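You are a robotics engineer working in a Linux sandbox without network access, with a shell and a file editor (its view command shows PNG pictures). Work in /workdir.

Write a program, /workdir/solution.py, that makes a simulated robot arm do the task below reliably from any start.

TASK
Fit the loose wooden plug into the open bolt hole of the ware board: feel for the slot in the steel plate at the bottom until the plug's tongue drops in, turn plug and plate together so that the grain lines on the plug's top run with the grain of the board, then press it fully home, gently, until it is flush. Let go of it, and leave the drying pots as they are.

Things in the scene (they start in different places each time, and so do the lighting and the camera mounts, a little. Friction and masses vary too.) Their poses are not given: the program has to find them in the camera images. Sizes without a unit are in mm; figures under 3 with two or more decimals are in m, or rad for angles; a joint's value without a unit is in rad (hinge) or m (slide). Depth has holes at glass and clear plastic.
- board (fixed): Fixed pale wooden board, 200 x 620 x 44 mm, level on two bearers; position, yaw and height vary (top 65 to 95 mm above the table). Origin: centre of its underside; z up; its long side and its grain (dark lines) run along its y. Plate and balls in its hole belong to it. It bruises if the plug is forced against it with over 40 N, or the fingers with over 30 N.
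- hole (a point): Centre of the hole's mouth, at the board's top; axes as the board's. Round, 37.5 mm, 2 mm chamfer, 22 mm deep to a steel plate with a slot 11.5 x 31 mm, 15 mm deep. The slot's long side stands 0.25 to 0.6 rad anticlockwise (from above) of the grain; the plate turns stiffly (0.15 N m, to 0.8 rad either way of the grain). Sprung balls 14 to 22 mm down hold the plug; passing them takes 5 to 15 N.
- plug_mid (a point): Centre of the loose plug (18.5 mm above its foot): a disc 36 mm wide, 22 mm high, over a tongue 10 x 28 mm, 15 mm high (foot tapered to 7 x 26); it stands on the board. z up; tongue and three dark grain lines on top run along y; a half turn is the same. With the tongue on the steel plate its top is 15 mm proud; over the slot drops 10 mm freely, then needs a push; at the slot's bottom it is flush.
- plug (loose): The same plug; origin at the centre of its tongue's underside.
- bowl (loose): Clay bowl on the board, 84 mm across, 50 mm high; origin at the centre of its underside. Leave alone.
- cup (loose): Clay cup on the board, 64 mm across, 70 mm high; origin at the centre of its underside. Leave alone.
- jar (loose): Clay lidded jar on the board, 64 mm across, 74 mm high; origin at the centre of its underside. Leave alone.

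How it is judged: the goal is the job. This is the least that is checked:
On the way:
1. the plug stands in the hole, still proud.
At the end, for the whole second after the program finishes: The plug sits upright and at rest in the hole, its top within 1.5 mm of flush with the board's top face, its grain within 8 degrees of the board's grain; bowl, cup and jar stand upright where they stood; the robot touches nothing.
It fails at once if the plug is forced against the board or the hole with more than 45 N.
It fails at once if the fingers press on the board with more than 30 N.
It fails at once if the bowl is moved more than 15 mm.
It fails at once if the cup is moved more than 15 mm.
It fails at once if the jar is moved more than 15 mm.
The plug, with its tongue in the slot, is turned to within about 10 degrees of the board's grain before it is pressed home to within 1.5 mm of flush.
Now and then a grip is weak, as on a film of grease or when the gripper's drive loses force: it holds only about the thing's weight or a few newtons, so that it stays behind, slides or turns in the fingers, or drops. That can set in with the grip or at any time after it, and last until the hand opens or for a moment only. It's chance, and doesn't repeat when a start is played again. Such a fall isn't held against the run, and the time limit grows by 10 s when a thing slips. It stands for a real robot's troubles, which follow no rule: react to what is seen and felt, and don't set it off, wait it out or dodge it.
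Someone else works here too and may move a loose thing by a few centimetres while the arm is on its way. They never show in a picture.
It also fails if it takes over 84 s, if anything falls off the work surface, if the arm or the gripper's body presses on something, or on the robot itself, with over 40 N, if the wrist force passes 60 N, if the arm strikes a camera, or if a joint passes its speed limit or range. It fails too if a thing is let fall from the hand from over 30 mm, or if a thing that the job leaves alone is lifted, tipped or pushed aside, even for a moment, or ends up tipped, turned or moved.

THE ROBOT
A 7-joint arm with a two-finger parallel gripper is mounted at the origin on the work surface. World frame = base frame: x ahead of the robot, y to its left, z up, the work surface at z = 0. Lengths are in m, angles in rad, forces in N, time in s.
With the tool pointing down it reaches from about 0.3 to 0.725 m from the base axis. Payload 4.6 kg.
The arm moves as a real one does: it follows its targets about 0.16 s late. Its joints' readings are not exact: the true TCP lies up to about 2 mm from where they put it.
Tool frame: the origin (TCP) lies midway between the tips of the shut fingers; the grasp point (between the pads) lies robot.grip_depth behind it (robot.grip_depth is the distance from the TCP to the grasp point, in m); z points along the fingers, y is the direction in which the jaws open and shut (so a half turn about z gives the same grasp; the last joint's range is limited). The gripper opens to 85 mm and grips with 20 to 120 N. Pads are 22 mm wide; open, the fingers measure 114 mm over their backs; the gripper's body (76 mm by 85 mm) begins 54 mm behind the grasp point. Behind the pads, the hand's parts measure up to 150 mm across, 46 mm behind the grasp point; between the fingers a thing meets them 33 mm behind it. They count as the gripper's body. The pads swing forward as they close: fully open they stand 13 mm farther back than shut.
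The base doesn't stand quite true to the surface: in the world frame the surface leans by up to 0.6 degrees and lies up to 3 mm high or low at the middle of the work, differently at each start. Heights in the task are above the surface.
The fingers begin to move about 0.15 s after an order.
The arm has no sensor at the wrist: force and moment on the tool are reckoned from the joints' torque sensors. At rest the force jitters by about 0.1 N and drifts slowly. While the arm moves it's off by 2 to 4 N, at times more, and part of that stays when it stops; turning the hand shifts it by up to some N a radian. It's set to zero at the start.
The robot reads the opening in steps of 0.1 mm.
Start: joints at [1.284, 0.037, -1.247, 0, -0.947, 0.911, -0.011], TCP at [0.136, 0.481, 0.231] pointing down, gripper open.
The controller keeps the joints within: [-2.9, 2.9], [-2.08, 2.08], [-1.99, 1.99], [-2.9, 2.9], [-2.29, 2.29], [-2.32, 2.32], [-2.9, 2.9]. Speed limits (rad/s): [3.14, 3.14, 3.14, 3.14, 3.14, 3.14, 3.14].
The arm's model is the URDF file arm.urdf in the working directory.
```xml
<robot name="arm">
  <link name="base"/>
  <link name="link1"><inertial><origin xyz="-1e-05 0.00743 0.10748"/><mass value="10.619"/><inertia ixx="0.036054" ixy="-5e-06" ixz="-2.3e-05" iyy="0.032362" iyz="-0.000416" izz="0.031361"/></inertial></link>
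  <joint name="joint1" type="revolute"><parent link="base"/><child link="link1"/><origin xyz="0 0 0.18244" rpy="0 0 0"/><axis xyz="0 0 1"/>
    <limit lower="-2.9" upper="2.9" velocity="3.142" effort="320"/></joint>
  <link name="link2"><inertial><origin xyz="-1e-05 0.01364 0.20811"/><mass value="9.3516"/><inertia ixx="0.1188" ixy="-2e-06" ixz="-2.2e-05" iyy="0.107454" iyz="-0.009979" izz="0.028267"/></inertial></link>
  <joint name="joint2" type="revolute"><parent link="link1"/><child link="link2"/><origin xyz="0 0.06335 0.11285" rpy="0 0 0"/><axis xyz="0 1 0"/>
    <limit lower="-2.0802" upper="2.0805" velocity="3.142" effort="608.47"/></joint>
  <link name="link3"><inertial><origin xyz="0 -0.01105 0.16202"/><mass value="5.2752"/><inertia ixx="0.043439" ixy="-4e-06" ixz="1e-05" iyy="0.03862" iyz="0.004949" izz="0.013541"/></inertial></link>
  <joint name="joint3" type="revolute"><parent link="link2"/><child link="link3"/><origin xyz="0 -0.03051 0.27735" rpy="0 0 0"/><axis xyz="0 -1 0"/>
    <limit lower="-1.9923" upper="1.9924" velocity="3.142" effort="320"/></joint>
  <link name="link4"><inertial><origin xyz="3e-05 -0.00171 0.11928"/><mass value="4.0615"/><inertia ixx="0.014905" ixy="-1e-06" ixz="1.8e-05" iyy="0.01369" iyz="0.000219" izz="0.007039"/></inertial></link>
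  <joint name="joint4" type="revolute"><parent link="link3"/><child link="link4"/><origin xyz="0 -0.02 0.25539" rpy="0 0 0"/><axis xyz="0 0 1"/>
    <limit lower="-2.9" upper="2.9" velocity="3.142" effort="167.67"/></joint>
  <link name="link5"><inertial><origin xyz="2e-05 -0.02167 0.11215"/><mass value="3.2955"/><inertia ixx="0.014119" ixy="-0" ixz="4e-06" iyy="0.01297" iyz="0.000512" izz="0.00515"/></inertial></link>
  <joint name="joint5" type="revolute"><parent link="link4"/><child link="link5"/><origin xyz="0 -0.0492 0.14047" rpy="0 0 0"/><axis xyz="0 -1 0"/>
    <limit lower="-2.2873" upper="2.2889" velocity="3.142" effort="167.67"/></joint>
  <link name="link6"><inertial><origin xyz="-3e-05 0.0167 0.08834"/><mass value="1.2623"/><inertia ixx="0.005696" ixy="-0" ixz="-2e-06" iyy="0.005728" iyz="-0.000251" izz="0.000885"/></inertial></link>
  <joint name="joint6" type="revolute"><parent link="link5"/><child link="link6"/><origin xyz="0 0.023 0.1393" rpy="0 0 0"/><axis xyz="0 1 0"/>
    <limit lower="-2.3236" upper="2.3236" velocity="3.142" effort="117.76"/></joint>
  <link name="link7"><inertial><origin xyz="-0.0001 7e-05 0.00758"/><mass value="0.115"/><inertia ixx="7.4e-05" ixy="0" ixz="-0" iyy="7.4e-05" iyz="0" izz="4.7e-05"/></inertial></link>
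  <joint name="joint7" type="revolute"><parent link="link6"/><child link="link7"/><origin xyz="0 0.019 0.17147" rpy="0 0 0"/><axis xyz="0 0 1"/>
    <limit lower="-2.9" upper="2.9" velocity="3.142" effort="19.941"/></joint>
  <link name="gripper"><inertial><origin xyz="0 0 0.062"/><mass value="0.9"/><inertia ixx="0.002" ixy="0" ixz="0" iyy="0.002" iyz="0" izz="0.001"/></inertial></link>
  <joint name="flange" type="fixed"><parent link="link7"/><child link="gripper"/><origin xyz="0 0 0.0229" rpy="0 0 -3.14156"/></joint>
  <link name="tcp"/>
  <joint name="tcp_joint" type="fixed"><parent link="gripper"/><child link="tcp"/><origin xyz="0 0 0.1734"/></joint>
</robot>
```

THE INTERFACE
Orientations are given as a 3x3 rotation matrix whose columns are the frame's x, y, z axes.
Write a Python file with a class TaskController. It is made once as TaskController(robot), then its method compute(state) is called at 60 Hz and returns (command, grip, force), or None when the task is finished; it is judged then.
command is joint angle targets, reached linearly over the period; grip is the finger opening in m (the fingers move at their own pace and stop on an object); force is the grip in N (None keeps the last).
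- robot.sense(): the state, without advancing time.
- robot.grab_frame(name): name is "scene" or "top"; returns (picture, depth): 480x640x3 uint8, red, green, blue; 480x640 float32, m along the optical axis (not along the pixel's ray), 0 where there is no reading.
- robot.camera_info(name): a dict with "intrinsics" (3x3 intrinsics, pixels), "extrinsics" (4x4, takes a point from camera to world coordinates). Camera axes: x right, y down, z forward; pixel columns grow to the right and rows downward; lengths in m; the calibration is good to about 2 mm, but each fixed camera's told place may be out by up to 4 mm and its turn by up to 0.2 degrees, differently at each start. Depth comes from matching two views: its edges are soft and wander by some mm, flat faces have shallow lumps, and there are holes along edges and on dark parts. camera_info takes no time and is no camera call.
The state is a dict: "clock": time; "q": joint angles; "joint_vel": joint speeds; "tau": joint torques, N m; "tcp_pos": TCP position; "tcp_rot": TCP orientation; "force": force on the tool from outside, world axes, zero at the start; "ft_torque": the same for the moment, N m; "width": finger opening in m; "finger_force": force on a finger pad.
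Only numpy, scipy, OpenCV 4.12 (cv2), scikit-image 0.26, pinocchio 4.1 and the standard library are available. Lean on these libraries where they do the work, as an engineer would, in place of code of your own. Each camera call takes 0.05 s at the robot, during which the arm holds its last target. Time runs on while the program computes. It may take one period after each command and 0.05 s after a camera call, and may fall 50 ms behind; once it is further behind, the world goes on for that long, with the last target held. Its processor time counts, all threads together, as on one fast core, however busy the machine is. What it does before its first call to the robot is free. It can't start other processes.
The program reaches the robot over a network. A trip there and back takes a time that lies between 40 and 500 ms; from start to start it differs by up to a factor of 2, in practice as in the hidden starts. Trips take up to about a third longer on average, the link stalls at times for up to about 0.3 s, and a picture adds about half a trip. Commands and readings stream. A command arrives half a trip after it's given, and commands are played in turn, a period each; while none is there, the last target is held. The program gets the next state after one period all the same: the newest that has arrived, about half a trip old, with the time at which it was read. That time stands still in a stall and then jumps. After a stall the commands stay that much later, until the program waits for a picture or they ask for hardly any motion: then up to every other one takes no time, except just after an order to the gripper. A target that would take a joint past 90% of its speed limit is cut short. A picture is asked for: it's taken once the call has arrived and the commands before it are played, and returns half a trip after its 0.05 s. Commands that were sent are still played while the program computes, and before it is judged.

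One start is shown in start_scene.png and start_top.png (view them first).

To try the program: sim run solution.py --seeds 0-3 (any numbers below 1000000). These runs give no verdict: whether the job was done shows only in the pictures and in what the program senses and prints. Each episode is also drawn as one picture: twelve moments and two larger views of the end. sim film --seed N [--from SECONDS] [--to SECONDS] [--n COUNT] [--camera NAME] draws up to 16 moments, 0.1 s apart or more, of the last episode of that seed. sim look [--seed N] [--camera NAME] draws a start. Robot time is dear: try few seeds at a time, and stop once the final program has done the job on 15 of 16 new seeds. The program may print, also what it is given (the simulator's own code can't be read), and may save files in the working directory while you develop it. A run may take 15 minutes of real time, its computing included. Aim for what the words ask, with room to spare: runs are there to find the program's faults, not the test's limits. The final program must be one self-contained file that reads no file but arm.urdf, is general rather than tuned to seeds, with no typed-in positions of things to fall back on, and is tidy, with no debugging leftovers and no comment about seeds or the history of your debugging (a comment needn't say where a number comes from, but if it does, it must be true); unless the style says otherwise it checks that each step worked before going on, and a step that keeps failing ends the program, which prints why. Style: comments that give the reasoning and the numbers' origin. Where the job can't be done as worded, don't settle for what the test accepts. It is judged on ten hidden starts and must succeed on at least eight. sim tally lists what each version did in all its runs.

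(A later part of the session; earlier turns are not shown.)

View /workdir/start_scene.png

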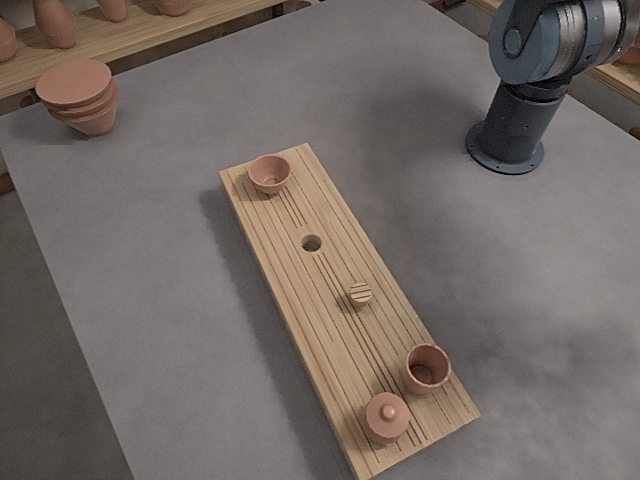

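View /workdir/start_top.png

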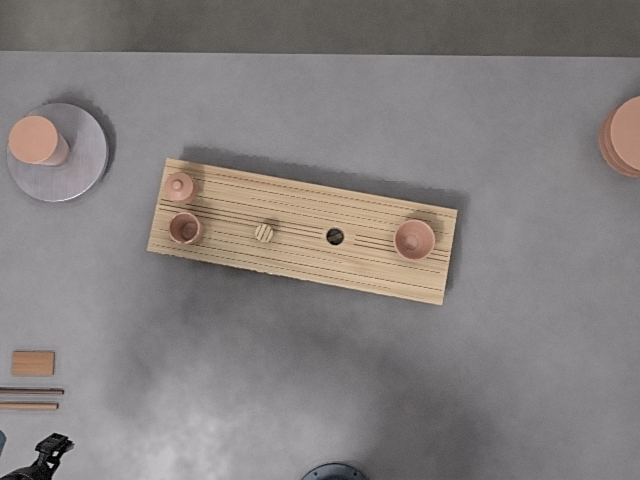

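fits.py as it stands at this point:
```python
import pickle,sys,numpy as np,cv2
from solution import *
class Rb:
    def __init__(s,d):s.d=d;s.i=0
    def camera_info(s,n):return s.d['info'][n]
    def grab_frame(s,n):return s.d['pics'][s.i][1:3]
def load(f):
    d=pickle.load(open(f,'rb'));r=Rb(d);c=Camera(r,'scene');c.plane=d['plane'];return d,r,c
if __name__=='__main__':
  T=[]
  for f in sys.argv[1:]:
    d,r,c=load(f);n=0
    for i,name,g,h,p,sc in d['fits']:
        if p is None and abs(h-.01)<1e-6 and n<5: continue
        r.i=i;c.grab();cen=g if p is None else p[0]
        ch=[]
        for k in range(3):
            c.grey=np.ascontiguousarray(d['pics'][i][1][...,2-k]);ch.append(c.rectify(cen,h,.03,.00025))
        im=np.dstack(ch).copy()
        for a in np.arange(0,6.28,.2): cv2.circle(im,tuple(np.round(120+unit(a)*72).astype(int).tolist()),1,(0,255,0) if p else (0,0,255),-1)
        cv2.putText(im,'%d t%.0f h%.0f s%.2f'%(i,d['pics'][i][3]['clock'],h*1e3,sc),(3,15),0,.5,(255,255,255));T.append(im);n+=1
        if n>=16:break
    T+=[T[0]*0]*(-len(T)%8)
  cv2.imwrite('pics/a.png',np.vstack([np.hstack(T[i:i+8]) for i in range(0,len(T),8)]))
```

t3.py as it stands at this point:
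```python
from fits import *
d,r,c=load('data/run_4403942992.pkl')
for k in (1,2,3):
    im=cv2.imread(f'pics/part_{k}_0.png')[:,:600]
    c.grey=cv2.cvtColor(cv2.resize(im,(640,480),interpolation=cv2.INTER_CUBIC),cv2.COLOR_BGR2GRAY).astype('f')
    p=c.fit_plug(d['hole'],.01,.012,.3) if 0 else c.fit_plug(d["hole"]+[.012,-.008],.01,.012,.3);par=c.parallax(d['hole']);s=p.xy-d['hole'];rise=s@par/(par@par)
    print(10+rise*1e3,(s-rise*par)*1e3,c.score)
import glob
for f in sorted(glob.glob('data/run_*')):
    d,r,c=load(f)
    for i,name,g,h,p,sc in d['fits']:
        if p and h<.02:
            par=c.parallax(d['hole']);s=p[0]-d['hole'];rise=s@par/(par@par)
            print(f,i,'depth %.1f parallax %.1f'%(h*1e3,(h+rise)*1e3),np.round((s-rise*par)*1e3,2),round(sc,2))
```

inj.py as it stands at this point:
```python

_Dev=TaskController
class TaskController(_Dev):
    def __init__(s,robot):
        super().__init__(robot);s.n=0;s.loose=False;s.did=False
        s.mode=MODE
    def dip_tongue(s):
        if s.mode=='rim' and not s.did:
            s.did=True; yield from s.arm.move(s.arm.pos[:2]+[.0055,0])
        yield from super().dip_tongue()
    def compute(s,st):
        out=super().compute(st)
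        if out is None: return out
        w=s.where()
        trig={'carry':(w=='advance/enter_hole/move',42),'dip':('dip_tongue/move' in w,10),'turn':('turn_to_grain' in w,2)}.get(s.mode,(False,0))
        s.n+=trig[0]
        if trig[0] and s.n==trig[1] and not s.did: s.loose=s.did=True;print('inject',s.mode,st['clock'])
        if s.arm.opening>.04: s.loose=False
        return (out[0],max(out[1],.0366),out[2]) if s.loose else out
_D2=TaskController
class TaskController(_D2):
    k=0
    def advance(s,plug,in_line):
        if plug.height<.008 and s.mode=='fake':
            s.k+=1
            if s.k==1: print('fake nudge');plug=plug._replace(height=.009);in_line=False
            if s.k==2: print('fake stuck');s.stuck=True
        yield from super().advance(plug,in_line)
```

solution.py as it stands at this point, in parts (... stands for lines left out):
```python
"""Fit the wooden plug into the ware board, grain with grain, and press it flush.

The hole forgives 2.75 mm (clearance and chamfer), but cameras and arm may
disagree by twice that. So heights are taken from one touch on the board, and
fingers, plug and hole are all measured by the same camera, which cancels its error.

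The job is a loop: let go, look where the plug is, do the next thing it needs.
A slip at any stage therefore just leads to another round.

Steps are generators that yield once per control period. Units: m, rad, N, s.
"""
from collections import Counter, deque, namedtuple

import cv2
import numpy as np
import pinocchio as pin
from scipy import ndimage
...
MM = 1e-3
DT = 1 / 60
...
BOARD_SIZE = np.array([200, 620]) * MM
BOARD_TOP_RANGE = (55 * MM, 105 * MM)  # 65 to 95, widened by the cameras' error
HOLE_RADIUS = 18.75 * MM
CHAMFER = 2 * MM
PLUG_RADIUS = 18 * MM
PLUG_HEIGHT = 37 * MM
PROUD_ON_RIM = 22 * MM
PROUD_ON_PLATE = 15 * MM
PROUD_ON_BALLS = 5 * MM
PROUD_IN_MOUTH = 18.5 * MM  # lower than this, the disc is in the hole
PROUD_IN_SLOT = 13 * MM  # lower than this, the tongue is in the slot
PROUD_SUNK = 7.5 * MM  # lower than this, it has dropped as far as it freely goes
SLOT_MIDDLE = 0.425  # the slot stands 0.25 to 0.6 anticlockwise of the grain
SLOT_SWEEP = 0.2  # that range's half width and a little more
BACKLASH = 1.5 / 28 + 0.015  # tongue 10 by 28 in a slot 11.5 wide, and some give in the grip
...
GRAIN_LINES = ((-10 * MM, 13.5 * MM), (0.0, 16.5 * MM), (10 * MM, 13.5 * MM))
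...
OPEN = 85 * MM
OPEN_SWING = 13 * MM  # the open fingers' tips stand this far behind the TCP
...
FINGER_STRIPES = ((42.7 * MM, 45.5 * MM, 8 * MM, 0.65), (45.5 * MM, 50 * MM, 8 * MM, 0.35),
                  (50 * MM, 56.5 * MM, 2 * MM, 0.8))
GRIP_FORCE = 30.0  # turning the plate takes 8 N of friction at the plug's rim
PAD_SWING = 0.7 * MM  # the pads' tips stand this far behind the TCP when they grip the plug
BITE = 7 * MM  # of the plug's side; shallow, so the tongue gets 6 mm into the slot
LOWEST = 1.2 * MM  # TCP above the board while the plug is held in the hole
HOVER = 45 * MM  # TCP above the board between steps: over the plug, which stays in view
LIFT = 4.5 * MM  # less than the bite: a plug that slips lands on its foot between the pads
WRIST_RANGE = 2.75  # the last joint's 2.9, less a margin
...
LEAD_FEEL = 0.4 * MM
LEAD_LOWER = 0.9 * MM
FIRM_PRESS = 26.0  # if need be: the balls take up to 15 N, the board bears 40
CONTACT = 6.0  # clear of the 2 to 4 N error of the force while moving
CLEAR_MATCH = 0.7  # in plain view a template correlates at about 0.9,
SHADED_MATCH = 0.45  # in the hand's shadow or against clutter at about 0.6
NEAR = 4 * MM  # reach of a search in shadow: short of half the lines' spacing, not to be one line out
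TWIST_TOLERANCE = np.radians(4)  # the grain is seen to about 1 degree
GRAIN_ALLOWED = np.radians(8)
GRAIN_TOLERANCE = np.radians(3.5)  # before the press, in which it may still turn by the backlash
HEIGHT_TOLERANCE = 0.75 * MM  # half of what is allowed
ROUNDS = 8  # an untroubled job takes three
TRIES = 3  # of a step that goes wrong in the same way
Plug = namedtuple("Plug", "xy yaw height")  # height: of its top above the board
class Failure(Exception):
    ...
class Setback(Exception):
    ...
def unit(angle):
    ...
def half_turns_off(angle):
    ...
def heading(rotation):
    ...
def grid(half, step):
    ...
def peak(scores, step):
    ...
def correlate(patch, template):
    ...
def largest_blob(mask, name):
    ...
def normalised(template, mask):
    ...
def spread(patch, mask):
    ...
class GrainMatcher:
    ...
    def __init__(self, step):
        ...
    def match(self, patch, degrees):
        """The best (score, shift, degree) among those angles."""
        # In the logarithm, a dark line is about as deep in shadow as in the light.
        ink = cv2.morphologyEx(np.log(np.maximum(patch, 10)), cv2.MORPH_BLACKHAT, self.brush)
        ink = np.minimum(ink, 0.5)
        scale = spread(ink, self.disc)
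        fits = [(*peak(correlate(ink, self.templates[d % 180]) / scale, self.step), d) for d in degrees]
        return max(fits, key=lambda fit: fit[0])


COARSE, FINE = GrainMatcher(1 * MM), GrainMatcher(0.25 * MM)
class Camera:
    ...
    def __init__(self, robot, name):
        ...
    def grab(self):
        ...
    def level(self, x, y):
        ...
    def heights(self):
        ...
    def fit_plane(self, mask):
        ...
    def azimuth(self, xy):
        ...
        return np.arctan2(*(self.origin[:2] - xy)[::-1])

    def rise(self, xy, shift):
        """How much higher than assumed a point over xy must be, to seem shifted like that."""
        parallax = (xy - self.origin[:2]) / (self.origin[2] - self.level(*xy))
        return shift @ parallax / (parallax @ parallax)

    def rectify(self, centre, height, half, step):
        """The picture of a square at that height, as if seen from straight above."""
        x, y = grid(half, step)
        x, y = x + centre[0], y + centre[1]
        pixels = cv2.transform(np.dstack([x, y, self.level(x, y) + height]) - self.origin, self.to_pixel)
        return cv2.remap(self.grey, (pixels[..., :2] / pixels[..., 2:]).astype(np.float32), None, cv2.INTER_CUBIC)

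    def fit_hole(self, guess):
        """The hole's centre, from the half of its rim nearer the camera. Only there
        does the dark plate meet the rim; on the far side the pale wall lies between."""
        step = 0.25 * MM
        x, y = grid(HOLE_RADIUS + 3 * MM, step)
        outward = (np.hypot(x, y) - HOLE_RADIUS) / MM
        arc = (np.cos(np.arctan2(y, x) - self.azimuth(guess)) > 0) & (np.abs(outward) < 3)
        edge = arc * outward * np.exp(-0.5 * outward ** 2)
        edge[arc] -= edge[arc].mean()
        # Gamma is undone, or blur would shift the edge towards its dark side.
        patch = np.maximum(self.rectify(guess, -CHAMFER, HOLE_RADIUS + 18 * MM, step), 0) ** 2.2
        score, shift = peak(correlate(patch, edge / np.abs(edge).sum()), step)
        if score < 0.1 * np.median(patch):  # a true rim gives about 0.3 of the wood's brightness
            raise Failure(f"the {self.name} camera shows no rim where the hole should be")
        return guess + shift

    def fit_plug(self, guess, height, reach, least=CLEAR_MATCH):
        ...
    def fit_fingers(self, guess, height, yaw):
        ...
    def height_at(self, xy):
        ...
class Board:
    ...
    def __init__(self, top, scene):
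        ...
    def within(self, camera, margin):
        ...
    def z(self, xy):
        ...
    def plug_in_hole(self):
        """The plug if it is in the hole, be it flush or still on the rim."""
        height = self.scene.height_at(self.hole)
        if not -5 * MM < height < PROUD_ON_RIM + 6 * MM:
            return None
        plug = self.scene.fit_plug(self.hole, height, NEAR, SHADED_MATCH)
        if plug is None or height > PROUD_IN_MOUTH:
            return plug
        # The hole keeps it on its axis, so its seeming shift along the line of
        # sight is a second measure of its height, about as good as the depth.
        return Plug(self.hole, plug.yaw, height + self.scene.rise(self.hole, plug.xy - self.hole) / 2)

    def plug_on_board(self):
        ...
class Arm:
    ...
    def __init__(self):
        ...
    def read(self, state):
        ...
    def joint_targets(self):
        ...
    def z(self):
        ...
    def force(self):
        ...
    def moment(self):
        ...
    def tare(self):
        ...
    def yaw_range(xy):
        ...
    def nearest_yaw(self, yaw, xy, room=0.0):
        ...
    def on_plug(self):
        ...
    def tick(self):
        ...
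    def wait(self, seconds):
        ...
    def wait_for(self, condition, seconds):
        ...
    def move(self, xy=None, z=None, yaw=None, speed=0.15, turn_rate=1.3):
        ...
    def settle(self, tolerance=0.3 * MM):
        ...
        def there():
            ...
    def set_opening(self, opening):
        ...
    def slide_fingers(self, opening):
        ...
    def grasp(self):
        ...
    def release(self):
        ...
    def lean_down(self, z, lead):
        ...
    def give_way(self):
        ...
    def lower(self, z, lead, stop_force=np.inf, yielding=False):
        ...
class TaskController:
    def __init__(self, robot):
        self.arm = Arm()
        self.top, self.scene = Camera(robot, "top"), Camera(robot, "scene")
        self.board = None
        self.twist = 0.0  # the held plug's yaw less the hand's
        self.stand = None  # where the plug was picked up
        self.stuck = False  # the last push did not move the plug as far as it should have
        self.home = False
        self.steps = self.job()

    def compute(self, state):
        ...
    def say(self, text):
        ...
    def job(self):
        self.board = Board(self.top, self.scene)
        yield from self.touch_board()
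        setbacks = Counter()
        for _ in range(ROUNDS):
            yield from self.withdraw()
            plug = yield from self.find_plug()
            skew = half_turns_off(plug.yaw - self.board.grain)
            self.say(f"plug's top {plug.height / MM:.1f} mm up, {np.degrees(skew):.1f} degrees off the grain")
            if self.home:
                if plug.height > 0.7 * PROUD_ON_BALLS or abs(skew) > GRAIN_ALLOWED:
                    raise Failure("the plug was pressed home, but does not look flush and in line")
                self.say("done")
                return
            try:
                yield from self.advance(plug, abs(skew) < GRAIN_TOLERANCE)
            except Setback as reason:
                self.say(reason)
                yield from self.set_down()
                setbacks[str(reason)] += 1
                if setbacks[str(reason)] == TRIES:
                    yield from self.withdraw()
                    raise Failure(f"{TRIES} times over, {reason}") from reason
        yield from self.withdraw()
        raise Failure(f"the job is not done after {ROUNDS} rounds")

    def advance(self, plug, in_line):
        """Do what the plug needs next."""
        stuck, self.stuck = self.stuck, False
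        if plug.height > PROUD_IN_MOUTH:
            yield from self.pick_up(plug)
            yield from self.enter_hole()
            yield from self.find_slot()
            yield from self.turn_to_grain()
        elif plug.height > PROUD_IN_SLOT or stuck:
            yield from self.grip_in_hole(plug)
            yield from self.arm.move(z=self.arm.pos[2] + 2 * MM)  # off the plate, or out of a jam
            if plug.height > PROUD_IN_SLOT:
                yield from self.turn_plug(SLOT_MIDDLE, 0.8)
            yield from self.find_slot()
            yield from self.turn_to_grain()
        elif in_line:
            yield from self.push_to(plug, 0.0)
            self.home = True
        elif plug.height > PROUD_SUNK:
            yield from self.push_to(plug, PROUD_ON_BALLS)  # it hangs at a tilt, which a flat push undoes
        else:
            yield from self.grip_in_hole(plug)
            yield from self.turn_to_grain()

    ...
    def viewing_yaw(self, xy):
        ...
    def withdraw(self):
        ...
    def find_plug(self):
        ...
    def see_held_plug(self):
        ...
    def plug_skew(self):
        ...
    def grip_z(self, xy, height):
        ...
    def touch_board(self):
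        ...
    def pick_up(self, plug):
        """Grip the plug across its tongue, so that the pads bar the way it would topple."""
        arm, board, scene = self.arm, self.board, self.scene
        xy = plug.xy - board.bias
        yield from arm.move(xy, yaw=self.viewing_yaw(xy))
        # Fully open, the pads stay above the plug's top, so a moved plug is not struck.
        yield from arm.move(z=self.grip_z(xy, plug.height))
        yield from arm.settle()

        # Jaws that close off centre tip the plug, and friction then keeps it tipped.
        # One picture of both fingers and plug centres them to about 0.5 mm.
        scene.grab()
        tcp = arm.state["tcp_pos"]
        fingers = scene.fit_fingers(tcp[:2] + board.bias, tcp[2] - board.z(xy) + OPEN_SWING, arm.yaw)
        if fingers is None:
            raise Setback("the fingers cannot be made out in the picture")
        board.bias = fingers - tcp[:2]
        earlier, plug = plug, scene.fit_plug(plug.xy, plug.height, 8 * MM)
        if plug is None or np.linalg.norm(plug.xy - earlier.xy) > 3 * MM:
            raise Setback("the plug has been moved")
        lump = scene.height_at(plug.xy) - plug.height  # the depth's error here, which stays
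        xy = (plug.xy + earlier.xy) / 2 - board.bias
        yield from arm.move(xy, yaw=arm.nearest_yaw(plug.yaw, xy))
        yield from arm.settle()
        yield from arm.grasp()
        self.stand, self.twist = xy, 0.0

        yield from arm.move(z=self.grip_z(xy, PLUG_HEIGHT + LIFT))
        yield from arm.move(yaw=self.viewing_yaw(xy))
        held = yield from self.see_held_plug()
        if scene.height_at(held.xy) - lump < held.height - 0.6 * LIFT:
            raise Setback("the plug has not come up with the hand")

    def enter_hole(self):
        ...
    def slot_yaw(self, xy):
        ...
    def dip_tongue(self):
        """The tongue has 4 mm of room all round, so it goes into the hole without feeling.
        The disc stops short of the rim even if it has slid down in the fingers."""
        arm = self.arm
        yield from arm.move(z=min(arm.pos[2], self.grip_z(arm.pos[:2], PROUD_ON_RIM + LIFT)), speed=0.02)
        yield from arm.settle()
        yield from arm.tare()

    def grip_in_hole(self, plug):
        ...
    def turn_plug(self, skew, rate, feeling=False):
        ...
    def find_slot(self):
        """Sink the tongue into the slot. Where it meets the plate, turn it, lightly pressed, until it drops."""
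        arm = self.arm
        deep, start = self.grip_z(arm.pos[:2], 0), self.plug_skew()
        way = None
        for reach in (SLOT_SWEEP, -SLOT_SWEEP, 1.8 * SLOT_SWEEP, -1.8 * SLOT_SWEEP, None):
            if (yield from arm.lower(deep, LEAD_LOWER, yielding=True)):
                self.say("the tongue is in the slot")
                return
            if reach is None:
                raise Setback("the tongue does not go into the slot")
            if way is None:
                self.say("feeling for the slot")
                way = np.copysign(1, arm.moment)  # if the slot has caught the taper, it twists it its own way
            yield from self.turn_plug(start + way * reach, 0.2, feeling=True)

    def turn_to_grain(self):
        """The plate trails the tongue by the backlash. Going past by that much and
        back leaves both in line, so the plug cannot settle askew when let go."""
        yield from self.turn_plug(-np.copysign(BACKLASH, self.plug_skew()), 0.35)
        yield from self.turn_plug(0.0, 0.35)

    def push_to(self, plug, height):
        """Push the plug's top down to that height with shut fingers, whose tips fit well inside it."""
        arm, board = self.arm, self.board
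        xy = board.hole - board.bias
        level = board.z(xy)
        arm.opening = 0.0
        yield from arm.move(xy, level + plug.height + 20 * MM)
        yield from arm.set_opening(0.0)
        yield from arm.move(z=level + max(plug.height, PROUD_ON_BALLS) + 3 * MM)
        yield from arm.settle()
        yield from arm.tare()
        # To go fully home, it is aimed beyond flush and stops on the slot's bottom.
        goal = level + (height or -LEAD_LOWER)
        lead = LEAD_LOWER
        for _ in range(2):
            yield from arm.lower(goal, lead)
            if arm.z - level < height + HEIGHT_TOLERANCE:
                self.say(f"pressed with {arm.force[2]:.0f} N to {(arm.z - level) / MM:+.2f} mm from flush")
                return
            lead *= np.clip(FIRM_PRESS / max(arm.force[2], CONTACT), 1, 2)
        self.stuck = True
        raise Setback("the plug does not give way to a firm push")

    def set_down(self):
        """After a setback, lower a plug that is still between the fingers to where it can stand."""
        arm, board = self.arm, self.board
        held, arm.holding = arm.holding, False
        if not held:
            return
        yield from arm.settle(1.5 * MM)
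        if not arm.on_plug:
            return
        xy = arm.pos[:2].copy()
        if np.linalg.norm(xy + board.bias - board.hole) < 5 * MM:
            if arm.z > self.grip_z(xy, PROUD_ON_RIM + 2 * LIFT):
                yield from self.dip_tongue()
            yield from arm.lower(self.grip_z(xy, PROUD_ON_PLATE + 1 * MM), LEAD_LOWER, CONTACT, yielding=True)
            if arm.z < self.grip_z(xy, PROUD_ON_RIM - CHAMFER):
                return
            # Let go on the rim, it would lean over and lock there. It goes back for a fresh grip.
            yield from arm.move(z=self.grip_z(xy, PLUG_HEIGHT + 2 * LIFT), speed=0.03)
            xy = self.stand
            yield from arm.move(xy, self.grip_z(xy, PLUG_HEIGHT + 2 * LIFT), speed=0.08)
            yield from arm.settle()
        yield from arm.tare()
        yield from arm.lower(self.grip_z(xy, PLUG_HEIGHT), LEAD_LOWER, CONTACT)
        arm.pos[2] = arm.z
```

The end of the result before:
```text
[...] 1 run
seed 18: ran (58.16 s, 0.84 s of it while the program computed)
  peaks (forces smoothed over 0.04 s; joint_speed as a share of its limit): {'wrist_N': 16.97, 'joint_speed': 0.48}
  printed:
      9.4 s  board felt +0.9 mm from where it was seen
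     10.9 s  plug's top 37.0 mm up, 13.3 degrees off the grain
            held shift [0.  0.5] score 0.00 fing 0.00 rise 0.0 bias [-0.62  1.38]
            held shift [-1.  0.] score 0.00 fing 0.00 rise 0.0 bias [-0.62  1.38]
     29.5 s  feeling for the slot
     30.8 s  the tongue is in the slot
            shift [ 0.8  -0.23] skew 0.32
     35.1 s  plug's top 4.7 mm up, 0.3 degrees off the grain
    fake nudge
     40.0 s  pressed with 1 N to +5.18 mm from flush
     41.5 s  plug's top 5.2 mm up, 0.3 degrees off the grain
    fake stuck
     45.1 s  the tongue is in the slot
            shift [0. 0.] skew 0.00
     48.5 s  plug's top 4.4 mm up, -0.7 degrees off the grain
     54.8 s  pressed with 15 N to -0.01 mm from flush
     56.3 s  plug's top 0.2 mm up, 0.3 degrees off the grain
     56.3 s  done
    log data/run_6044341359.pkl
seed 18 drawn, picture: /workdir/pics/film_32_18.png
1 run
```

```bash
cd /workdir; python - <<'E'
s=open('solution.py').read()
def rep(a,b):
    global s
    assert s.count(a)==1,(s.count(a),a)
    s=s.replace(a,b)
rep("""        xy = arm.pos[:2].copy()
        if np.linalg.norm(xy + board.bias - board.hole) < 5 * MM:
            if arm.z > self.grip_z(xy, PROUD_ON_RIM + 2 * LIFT):
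                yield from self.dip_tongue()
""","""        xy, hole = arm.pos[:2].copy(), board.hole - board.bias
        if np.linalg.norm(xy - hole) < HOLE_RADIUS + PLUG_RADIUS:  # too near to stand beside the hole
            if arm.z > self.grip_z(xy, PROUD_ON_RIM + 2 * LIFT):
                yield from arm.move(hole, speed=0.03)
                yield from self.dip_tongue()
""")
rep("        self.stand, self.twist = xy, 0.0\n","        self.twist = 0.0\n        if plug.height == PLUG_HEIGHT:\n            self.stand = xy\n")
rep("# where the plug was picked up","# where the plug last stood on the board")
rep("The disc stops short of the rim even if it has slid down in the fingers.","The disc stops above the rim by as much as it can have slid down in the fingers.")
rep("# it hangs at a tilt, which a flat push undoes","# it has caught on the way down")
rep("# In the logarithm, a dark line is about as deep in shadow as in the light.","# The logarithm evens out light and shadow; the black-hat keeps only thin dark lines.")
rep("so the plug cannot settle askew when let go.","so the plug has only the backlash to settle in.")
rep("max(plug.height, PROUD_ON_BALLS) + 3 * MM","max(plug.height, PROUD_ON_BALLS) + 4 * MM")
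rep("A slip at any stage therefore just leads to another round.","So a slip just leads to another round, as long as the plug stays upright.")
rep("# if the slot has caught the taper, it twists it its own way","# a slot that has caught the taper twists the plug towards it")
open('solution.py','w').write(s)
E
cat > t11.py <<'E'
import solution,glob
from fits import *
log=[]
pk=solution.peak
for f in sorted(glob.glob('data/run_*')):
    d=pickle.load(open(f,'rb'))
    class R:
        def camera_info(s,n):return d['info'][n]
        def grab_frame(s,n):return d['pics'][0 if n=='top' else 1][1:3]
    co=solution.correlate;out=[]
    def c2(p,t):
        r=co(p,t);out.append(r.max()/np.median(p));return r
    solution.correlate=c2
    b=Board(Camera(R(),'top'),Camera(R(),'scene'));solution.correlate=co
    p=b.plug_on_board();F=[x for x in d['fits'] if x[4] and x[3]==.037 and x[0]>=2]
    print(np.round(out,2),'plug-hole %.0f'%(np.linalg.norm(p.xy-b.hole)*1e3),'moved %.0f'%(np.linalg.norm(p.xy-F[0][4][0])*1e3),np.round(b.bias*1e3,1))
E
python t11.py; sed -n 313,500p solution.py
```

```text
[0.35 0.47] plug-hole 120 moved 0 [ 1.4 -2.9]
[0.38 0.42] plug-hole 156 moved 0 [-3.2 -0.3]
[0.37 0.39] plug-hole 140 moved 0 [-3.4  0.3]
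[0.43 0.42] plug-hole 125 moved 0 [0.4 1.8]
[0.37 0.44] plug-hole 116 moved 0 [0.9 0.9]
[0.39 0.4 ] plug-hole 122 moved 0 [ 1.5 -0.1]
[0.44 0.41] plug-hole 152 moved 0 [-1.1  0.1]
[0.32 0.44] plug-hole 140 moved 1 [2.6 1.6]
[0.38 0.42] plug-hole 156 moved 0 [-3.2 -0.3]
[0.32 0.39] plug-hole 100 moved 0 [0.6 2.1]
[0.37 0.43] plug-hole 121 moved 1 [2.  1.6]
[0.44 0.41] plug-hole 152 moved 0 [-1.1  0.1]
[0.38 0.43] plug-hole 155 moved 1 [-3.7  0.1]
[0.4  0.47] plug-hole 158 moved 0 [1.6 0. ]
[0.41 0.46] plug-hole 107 moved 0 [ 0.5 -0.6]
[0.38 0.43] plug-hole 161 moved 0 [-2.7 -1.9]
[0.38 0.43] plug-hole 161 moved 0 [-2.7 -1.9]
[0.36 0.42] plug-hole 119 moved 0 [ 4.2 -1.8]
[0.38 0.53] plug-hole 92 moved 1 [1.9 3.8]
[0.39 0.51] plug-hole 100 moved 0 [0.1 0. ]
[0.4  0.41] plug-hole 129 moved 0 [1.  0.4]
[0.38 0.43] plug-hole 161 moved 0 [-2.7 -1.9]
[0.36 0.49] plug-hole 136 moved 0 [-0.1 -0.6]
    def plug_on_board(self):
        """The plug if it stands on the board: a lump of its size with its grain on top."""
        heights = self.scene.heights()
        labels, _ = ndimage.label(self.within(self.scene, 0) & (heights > 20 * MM))
        for label, box in enumerate(ndimage.find_objects(labels), 1):
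            lump = labels[box] == label
            xy, height = self.scene.points[box][lump][:, :2], heights[box][lump]
            crown = np.abs(height - PLUG_HEIGHT) < 6 * MM
            # The plug covers about 350 pixels; the pots are at least 64 mm across.
            if crown.sum() > 100 and np.ptp(xy, axis=0).max() < 58 * MM:
                plug = self.scene.fit_plug(np.median(xy[crown], axis=0), PLUG_HEIGHT, 8 * MM)
                if plug is not None:
                    return plug
        return None


# ---------------------------------------------------------------- moving

class Arm:
    """Targets for a tool that points straight down: position, yaw of its x axis, opening."""

    def __init__(self):
        self.model = pin.buildModelFromUrdf("arm.urdf")
        self.data = self.model.createData()
        self.tcp = self.model.getFrameId("tcp")
        self.state = self.q = self.pos = self.yaw = None
        self.opening = OPEN
        self.holding = False
        self.loads = deque(maxlen=12)  # force in x, y, z and moment about z
        self.zero = np.zeros(4)

    def read(self, state):
        self.state = state
        self.loads.append([*state["force"], state["ft_torque"][2]])
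        if self.q is None:
            self.q, self.pos, self.yaw = state["q"].copy(), state["tcp_pos"].copy(), heading(state["tcp_rot"])

    def joint_targets(self):
        """Newton steps from the last targets; the smallest change keeps the arm's posture."""
        c, s = unit(self.yaw)
        rotation = np.array([[c, s, 0], [s, -c, 0], [0, 0, -1]])
        for _ in range(2):
            jacobian = pin.computeFrameJacobian(self.model, self.data, self.q, self.tcp, pin.LOCAL_WORLD_ALIGNED)
            pose = pin.updateFramePlacement(self.model, self.data, self.tcp)
            error = np.r_[self.pos - pose.translation, pin.log3(rotation @ pose.rotation.T)]
            self.q = self.q + jacobian.T @ np.linalg.solve(jacobian @ jacobian.T + 1e-6 * np.eye(6), error)
        return self.q

    @property
    def z(self):
        return self.state["tcp_pos"][2]

    @property
    def force(self):
        return (np.mean(list(self.loads)[-3:], axis=0) - self.zero)[:3]

    @property
    def moment(self):
        return (np.mean(self.loads, axis=0) - self.zero)[3]

    def tare(self):
        """Every move leaves an error in the force, so it is zeroed before each contact."""
        yield from self.wait(self.loads.maxlen * DT)
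        self.zero = np.mean(self.loads, axis=0)

    @staticmethod
    def yaw_range(xy):
        """With the tool down, the last joint stands at the base's angle less the yaw."""
        return np.arctan2(xy[1], xy[0]) + np.array([-WRIST_RANGE, WRIST_RANGE])

    def nearest_yaw(self, yaw, xy, room=0.0):
        """The yaw or a half turn of it: the nearest that leaves the wrist room to turn."""
        low, high = self.yaw_range(xy)
        options = [y for y in yaw + np.pi * np.arange(-3, 4) if low + room <= y <= high - room]
        return min(options, key=lambda y: abs(y - self.yaw))

    @property
    def on_plug(self):
        """Whether the fingers are as far apart as the plug; gripping, they read up to 4 mm less."""
        return -7 * MM < self.state["width"] - 2 * PLUG_RADIUS < 3 * MM

    def tick(self):
        """Let one period pass, minding the grip if there is one."""
        yield
        if self.holding and not self.on_plug:
            raise Setback("the plug has left the fingers")
        if self.holding and self.state["finger_force"] < 0.75 * GRIP_FORCE:
            raise Setback("the grip has gone weak")

    def wait(self, seconds):
        for _ in range(round(seconds / DT)):
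            yield from self.tick()

    def wait_for(self, condition, seconds):
        """Wait until the condition holds, or for that long; returns whether it does."""
        deadline = self.state["clock"] + seconds
        while not condition() and self.state["clock"] < deadline:
            yield from self.tick()
        return condition()

    def move(self, xy=None, z=None, yaw=None, speed=0.15, turn_rate=1.3):
        """A straight minimum-jerk move. The speeds are means; the peaks are 1.9 times them."""
        start = np.r_[self.pos, self.yaw]
        goal = np.r_[self.pos[:2] if xy is None else xy, self.pos[2] if z is None else z,
                     self.yaw if yaw is None else yaw]
        distance, angle = np.linalg.norm(goal[:3] - start[:3]), abs(goal[3] - start[3])
        # The square roots keep short moves' accelerations down.
        seconds = max(distance / speed, angle / turn_rate, 3 * distance ** 0.5, 0.9 * angle ** 0.5, DT)
        for u in np.linspace(0, 1, round(seconds / DT) + 1)[1:]:
            pose = start + (goal - start) * u ** 3 * (10 - 15 * u + 6 * u * u)
            self.pos, self.yaw = pose[:3], pose[3]
            yield from self.tick()

    def settle(self, tolerance=0.3 * MM):
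        """Wait until the arm has caught up with its target."""
        def there():
            return (np.linalg.norm(self.state["tcp_pos"] - self.pos) < tolerance
                    and abs(half_turns_off(heading(self.state["tcp_rot"]) - self.yaw)) < 0.01)
        yield from self.wait_for(there, 1.5)

    def set_opening(self, opening):
        self.opening = opening
        if not (yield from self.wait_for(lambda: abs(self.state["width"] - opening) < 1 * MM, 2.5)):
            raise Setback("the fingers did not reach their opening")

    def slide_fingers(self, opening):
        """Move the fingers at a quarter of their own pace: the plug's foot is narrow."""
        for self.opening in np.linspace(self.opening, opening, round(abs(opening - self.opening) / (0.04 * DT)) + 1):
            yield from self.tick()

    def grasp(self):
        self.opening = 2 * PLUG_RADIUS + 14 * MM  # clears a plug that is 7 mm off centre
        yield from self.wait(0.25)
        yield from self.slide_fingers(2 * PLUG_RADIUS - 6 * MM)
        self.opening = 0.0
        yield from self.wait_for(lambda: self.state["finger_force"] > 0.8 * GRIP_FORCE, 1.5)
        yield from self.wait(0.3)
        if not self.on_plug:
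            raise Setback("the fingers did not close on the plug")
        self.holding = True

    def release(self):
        self.holding = False
        if self.on_plug:
            self.opening = self.state["width"]
            yield from self.slide_fingers(self.opening + 8 * MM)
        yield from self.set_opening(OPEN)

    def lean_down(self, z, lead):
        """One period of descent towards z, with the target at most lead below the arm."""
        self.pos[2] = max(z, self.z - lead, self.pos[2] - 5 * MM * DT)

    def give_way(self):
        """One period of yielding to sideways force beyond its error, so the hole guides the plug."""
        side = self.force[:2]
        size = np.linalg.norm(side)
        if size > 3.0:
            self.pos[:2] += side / size * min((size - 3.0) * 0.2 * MM, 1.5 * MM) * DT

    def lower(self, z, lead, stop_force=np.inf, yielding=False):
        """Descend to z. Returns False if the force or a standstill stopped the arm short."""
        mark, since = self.z, self.state["clock"]
        while self.z > z + 0.2 * MM:
            if self.z < mark - 0.1 * MM:
                mark, since = self.z, self.state["clock"]
            # Without a force, a standstill of a second may be just the joints sticking.
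            patience = 0.6 if self.force[2] > CONTACT else 2.5
            if self.force[2] > stop_force or self.state["clock"] > since + patience:
                return False
            self.lean_down(z, lead)
            if yielding:
                self.give_way()
            yield from self.tick()
        return True


# ---------------------------------------------------------------- the job

class TaskController:
    def __init__(self, robot):
        self.arm = Arm()
        self.top, self.scene = Camera(robot, "top"), Camera(robot, "scene")
        self.board = None
        self.twist = 0.0  # the held plug's yaw less the hand's
        self.stand = None  # where the plug last stood on the board
        self.stuck = False  # the last push did not move the plug as far as it should have
        self.home = False
        self.steps = self.job()
```

```bash
cd /workdir; sed -i 's/a true rim gives about 0.3 of the/a true rim gives 0.3 to 0.5 of the/' solution.py
cat > inj2.py <<'E'
_D=TaskController
class TaskController(_D):
    k=0;did=False
    def pick_up(s,plug):
        s.k+=1
        if s.k==1: plug=plug._replace(xy=plug.xy+[.03,.02])
        yield from super().pick_up(plug)
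    def compute(s,st):
        if not s.did and s.board and s.where()=='advance/enter_hole/move' and np.linalg.norm(s.arm.pos[:2]+s.board.bias-s.board.hole)<.025:
            s.did=True;st=dict(st,finger_force=5.)
        return super().compute(st)
E
cat solution.py devtail.py inj2.py > dev_m.py; sim run dev_m.py --seeds 19
```

```text
seed 19: ran (65.32 s, 1.09 s of it while the program computed)
  peaks (forces smoothed over 0.04 s; joint_speed as a share of its limit): {'wrist_N': 17.14, 'joint_speed': 0.46}
  printed:
      9.6 s  board felt -3.1 mm from where it was seen
     11.1 s  plug's top 37.0 mm up, 7.3 degrees off the grain
     13.4 s  the plug has been moved
     17.0 s  plug's top 37.0 mm up, 7.3 degrees off the grain
            held shift [0.25 0.5 ] score 0.00 fing 0.00 rise 0.0 bias [-2.38  3.  ]
     25.1 s  the grip has gone weak
     27.8 s  plug's top 37.0 mm up, -39.7 degrees off the grain
            held shift [0.5 0.5] score 0.00 fing 0.00 rise 0.0 bias [-2.62  2.75]
     33.3 s  the grip has gone weak
     40.9 s  plug's top 16.0 mm up, -26.7 degrees off the grain
     49.9 s  feeling for the slot
     51.5 s  the tongue is in the slot
            shift [0. 0.] skew 0.29
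     55.6 s  plug's top 5.9 mm up, 2.3 degrees off the grain
     62.1 s  pressed with 17 N to +0.06 mm from flush
     63.6 s  plug's top 3.7 mm up, 1.3 degrees off the grain
     63.6 s  giving up: the plug was pressed home, but does not look flush and in line
    log data/run_6155796831.pkl
seed 19 drawn, picture: /workdir/pics/film_33_19.png
1 run
```

```bash
cd /workdir; cat > t12.py <<'E'
from fits import *
import glob
T=[]
for f in sorted(glob.glob('data/run_*')):
    d,r,c=load(f);F=[x for x in d['fits'] if x[4] and x[3]<.02]
    if len(F)<2: continue
    o=[];rg=[]
    for x in F[-2:]:
        r.i=x[0];c.grab();h=c.height_at(d['hole']);p=c.fit_plug(d['hole'],h,.004,.3)
        P=c.points;rr=np.hypot(P[...,0]-d['hole'][0],P[...,1]-d['hole'][1]);H=c.heights()
        o+=[h*1e3,(h+c.rise(d['hole'],p.xy-d['hole']))*1e3]
        T.append(cv2.resize(c.rectify(d['hole'],0,.03,.00025),(300,300)))
    print(f[-10:-4],'before depth %.1f par %.1f | after depth %.1f par %.1f'%tuple(o),'| drop %.1f %.1f'%(o[0]-o[2],o[1]-o[3]))
cv2.imwrite('pics/a.png',np.hstack(T[-6:]))
E
python t12.py
```

View /workdir/pics/a.png

```text
798894 before depth 5.1 par 3.4 | after depth -0.6 par -0.8 | drop 5.6 4.2
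390177 before depth 6.4 par 4.4 | after depth 0.7 par 0.1 | drop 5.7 4.3
360961 before depth 3.8 par 5.0 | after depth -1.1 par 1.1 | drop 4.9 3.9
302916 before depth 5.0 par 5.1 | after depth 2.0 par 0.4 | drop 3.1 4.7
908184 before depth 4.9 par 5.3 | after depth -1.2 par 0.4 | drop 6.1 4.9
964624 before depth 4.9 par 7.5 | after depth 0.9 par 3.3 | drop 4.0 4.1
047837 before depth 3.8 par 5.4 | after depth -0.9 par 0.8 | drop 4.8 4.6
701287 before depth 4.2 par 6.4 | after depth 0.2 par 1.8 | drop 4.0 4.6
287235 before depth 4.8 par 5.0 | after depth 0.4 par 0.6 | drop 4.4 4.4
799291 before depth 4.7 par 4.0 | after depth -1.1 par -0.2 | drop 5.8 4.2
192893 before depth 5.2 par 8.2 | after depth 0.5 par 2.7 | drop 4.7 5.6
927987 before depth 5.2 par 5.2 | after depth 0.3 par 1.9 | drop 4.9 3.3
862095 before depth 5.5 par 6.9 | after depth 2.2 par 1.7 | drop 3.4 5.2
936154 before depth 5.8 par 6.4 | after depth 1.0 par 0.7 | drop 4.8 5.6
746634 before depth 3.9 par 5.3 | after depth 0.5 par 0.4 | drop 3.4 5.0
246470 before depth 3.3 par 4.9 | after depth -1.0 par 0.0 | drop 4.3 4.8
651965 before depth 4.9 par 5.6 | after depth -1.1 par 1.2 | drop 6.0 4.4
034331 before depth 4.0 par 6.1 | after depth 0.0 par 0.5 | drop 4.0 5.6
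341359 before depth 3.8 par 5.1 | after depth -0.4 par 0.7 | drop 4.2 4.4
796831 before depth 5.4 par 6.4 | after depth 0.5 par 6.8 | drop 4.9 -0.4
[ WARN:0@5.834] global loadsave.cpp:1063 imwrite_ Unsupported depth image for selected encoder is fallbacked to CV_8U.
```

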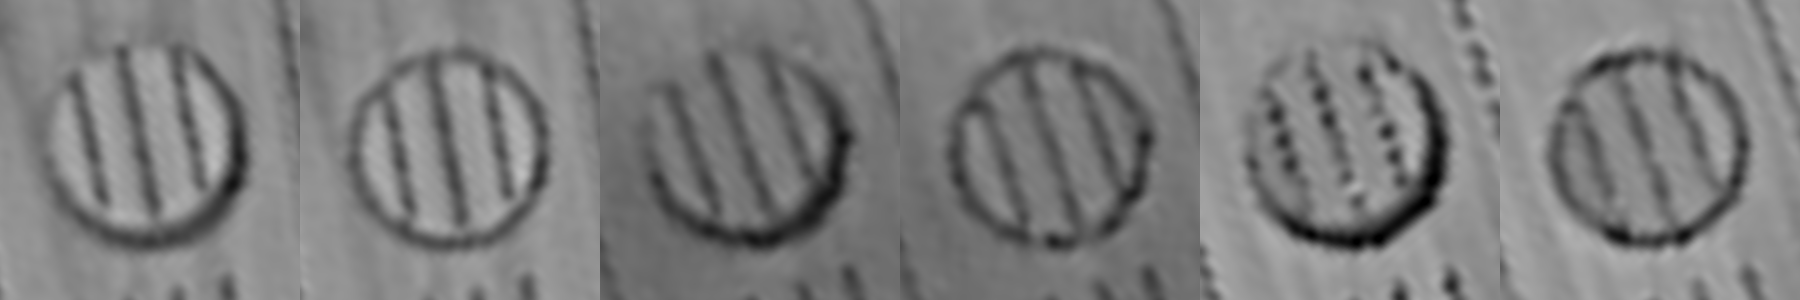

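```bash
cd /workdir; python - <<'E'
s=open('solution.py').read()
def between(a,b,new):
    global s
    i=s.index(a);j=s.index(b,i)
    s=s[:i]+new+s[j:]
between("    def rise(","    def rectify","")
between("        plug = self.scene.fit_plug(self.hole, height, NEAR","    def plug_on_board","        return self.scene.fit_plug(self.hole, height, NEAR, SHADED_MATCH)\n\n")
s=s.replace("            if self.home:\n","            if self.home:  # by touch; the look, good to 2 mm, shows that it stayed down\n")
open('solution.py','w').write(s)
E
python -m pyflakes solution.py 2>/dev/null; awk 'length>120' solution.py; sim run solution.py --seeds 100-103; sim run solution.py --seeds 104-107
```

```text
seed 100: ran (49.23 s, 0.17 s of it while the program computed)
  peaks (forces smoothed over 0.04 s; joint_speed as a share of its limit): {'wrist_N': 16.93, 'joint_speed': 0.73}
  printed:
     10.7 s  board felt -1.6 mm from where it was seen
     12.2 s  plug's top 37.0 mm up, 69.9 degrees off the grain
     32.7 s  feeling for the slot
     34.2 s  the tongue is in the slot
     39.3 s  plug's top 2.6 mm up, -0.1 degrees off the grain
     45.9 s  pressed with 15 N to -0.06 mm from flush
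     47.5 s  plug's top -1.2 mm up, -0.1 degrees off the grain
     47.5 s  done
seed 101: ran (43.53 s, 0.12 s of it while the program computed)
  peaks (forces smoothed over 0.04 s; joint_speed as a share of its limit): {'wrist_N': 16.32, 'joint_speed': 0.75}
  printed:
      9.0 s  board felt +1.1 mm from where it was seen
     10.6 s  plug's top 37.0 mm up, -24.4 degrees off the grain
     29.1 s  the tongue is in the slot
     33.9 s  plug's top 6.0 mm up, -0.4 degrees off the grain
     40.4 s  pressed with 15 N to -0.01 mm from flush
     41.9 s  plug's top 2.0 mm up, -0.4 degrees off the grain
     41.9 s  done
seed 102: ran (53.68 s, 0.17 s of it while the program computed)
  peaks (forces smoothed over 0.04 s; joint_speed as a share of its limit): {'wrist_N': 22.82, 'joint_speed': 0.61}
  printed:
      7.8 s  board felt +3.9 mm from where it was seen
      9.3 s  plug's top 37.0 mm up, 11.1 degrees off the grain
     14.5 s  the grip has gone weak
     19.5 s  plug's top 37.0 mm up, 11.1 degrees off the grain
     37.6 s  feeling for the slot
     39.0 s  the tongue is in the slot
     44.1 s  plug's top 5.0 mm up, 0.1 degrees off the grain
     50.5 s  pressed with 15 N to -0.02 mm from flush
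     52.1 s  plug's top 1.7 mm up, 0.1 degrees off the grain
     52.1 s  done
seed 103: ran (41.38 s, 0.11 s of it while the program computed)
  peaks (forces smoothed over 0.04 s; joint_speed as a share of its limit): {'wrist_N': 15.87, 'joint_speed': 0.75}
  printed:
      7.8 s  board felt +3.3 mm from where it was seen
      9.3 s  plug's top 37.0 mm up, 27.5 degrees off the grain
     27.7 s  the tongue is in the slot
     32.4 s  plug's top 5.4 mm up, 0.5 degrees off the grain
     38.3 s  pressed with 15 N to +0.02 mm from flush
     39.8 s  plug's top 0.8 mm up, 0.5 degrees off the grain
     39.8 s  done
seed 100 drawn, picture: /workdir/pics/film_37_100.png
seed 101 drawn, picture: /workdir/pics/film_37_101.png
seed 102 drawn, picture: /workdir/pics/film_37_102.png
seed 103 drawn, picture: /workdir/pics/film_37_103.png
4 run
seed 104: ran (45.92 s, 0.17 s of it while the program computed)
  peaks (forces smoothed over 0.04 s; joint_speed as a share of its limit): {'wrist_N': 16.85, 'joint_speed': 0.54}
  printed:
      8.5 s  board felt +0.3 mm from where it was seen
     10.0 s  plug's top 37.0 mm up, -16.0 degrees off the grain
     25.8 s  the tongue is in the slot
     30.3 s  plug's top 4.6 mm up, 4.0 degrees off the grain
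     36.9 s  plug's top 3.8 mm up, -1.0 degrees off the grain
     42.9 s  pressed with 15 N to -0.01 mm from flush
     44.4 s  plug's top -0.2 mm up, -1.0 degrees off the grain
     44.4 s  done
seed 105: ran (43.7 s, 0.17 s of it while the program computed)
  peaks (forces smoothed over 0.04 s; joint_speed as a share of its limit): {'wrist_N': 14.85, 'joint_speed': 0.67}
  printed:
     10.6 s  board felt -4.6 mm from where it was seen
     12.3 s  plug's top 37.0 mm up, 7.2 degrees off the grain
     29.7 s  the tongue is in the slot
     34.4 s  plug's top 4.9 mm up, 1.2 degrees off the grain
     40.6 s  pressed with 14 N to -0.12 mm from flush
     42.1 s  plug's top 1.7 mm up, 1.2 degrees off the grain
     42.1 s  done
seed 106: ran (44.73 s, 0.22 s of it while the program computed)
  peaks (forces smoothed over 0.04 s; joint_speed as a share of its limit): {'wrist_N': 14.66, 'joint_speed': 0.75}
  printed:
     10.1 s  board felt -1.8 mm from where it was seen
     11.6 s  plug's top 37.0 mm up, -52.0 degrees off the grain
     29.8 s  feeling for the slot
     31.3 s  the tongue is in the slot
     35.5 s  plug's top 4.3 mm up, -0.0 degrees off the grain
     41.6 s  pressed with 14 N to -0.05 mm from flush
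     43.1 s  plug's top 0.4 mm up, 1.0 degrees off the grain
     43.1 s  done
seed 107: ran (42.38 s, 0.22 s of it while the program computed)
  peaks (forces smoothed over 0.04 s; joint_speed as a share of its limit): {'wrist_N': 16.13, 'joint_speed': 0.75}
  printed:
      8.1 s  board felt +4.6 mm from where it was seen
      9.7 s  plug's top 37.0 mm up, 84.5 degrees off the grain
     27.9 s  the tongue is in the slot
     32.8 s  plug's top 3.9 mm up, -1.5 degrees off the grain
     39.1 s  pressed with 13 N to -0.01 mm from flush
     40.7 s  plug's top -0.4 mm up, 0.5 degrees off the grain
     40.7 s  done
seed 104 drawn, picture: /workdir/pics/film_41_104.png
seed 105 drawn, picture: /workdir/pics/film_41_105.png
seed 106 drawn, picture: /workdir/pics/film_41_106.png
seed 107 drawn, picture: /workdir/pics/film_41_107.png
4 run
```

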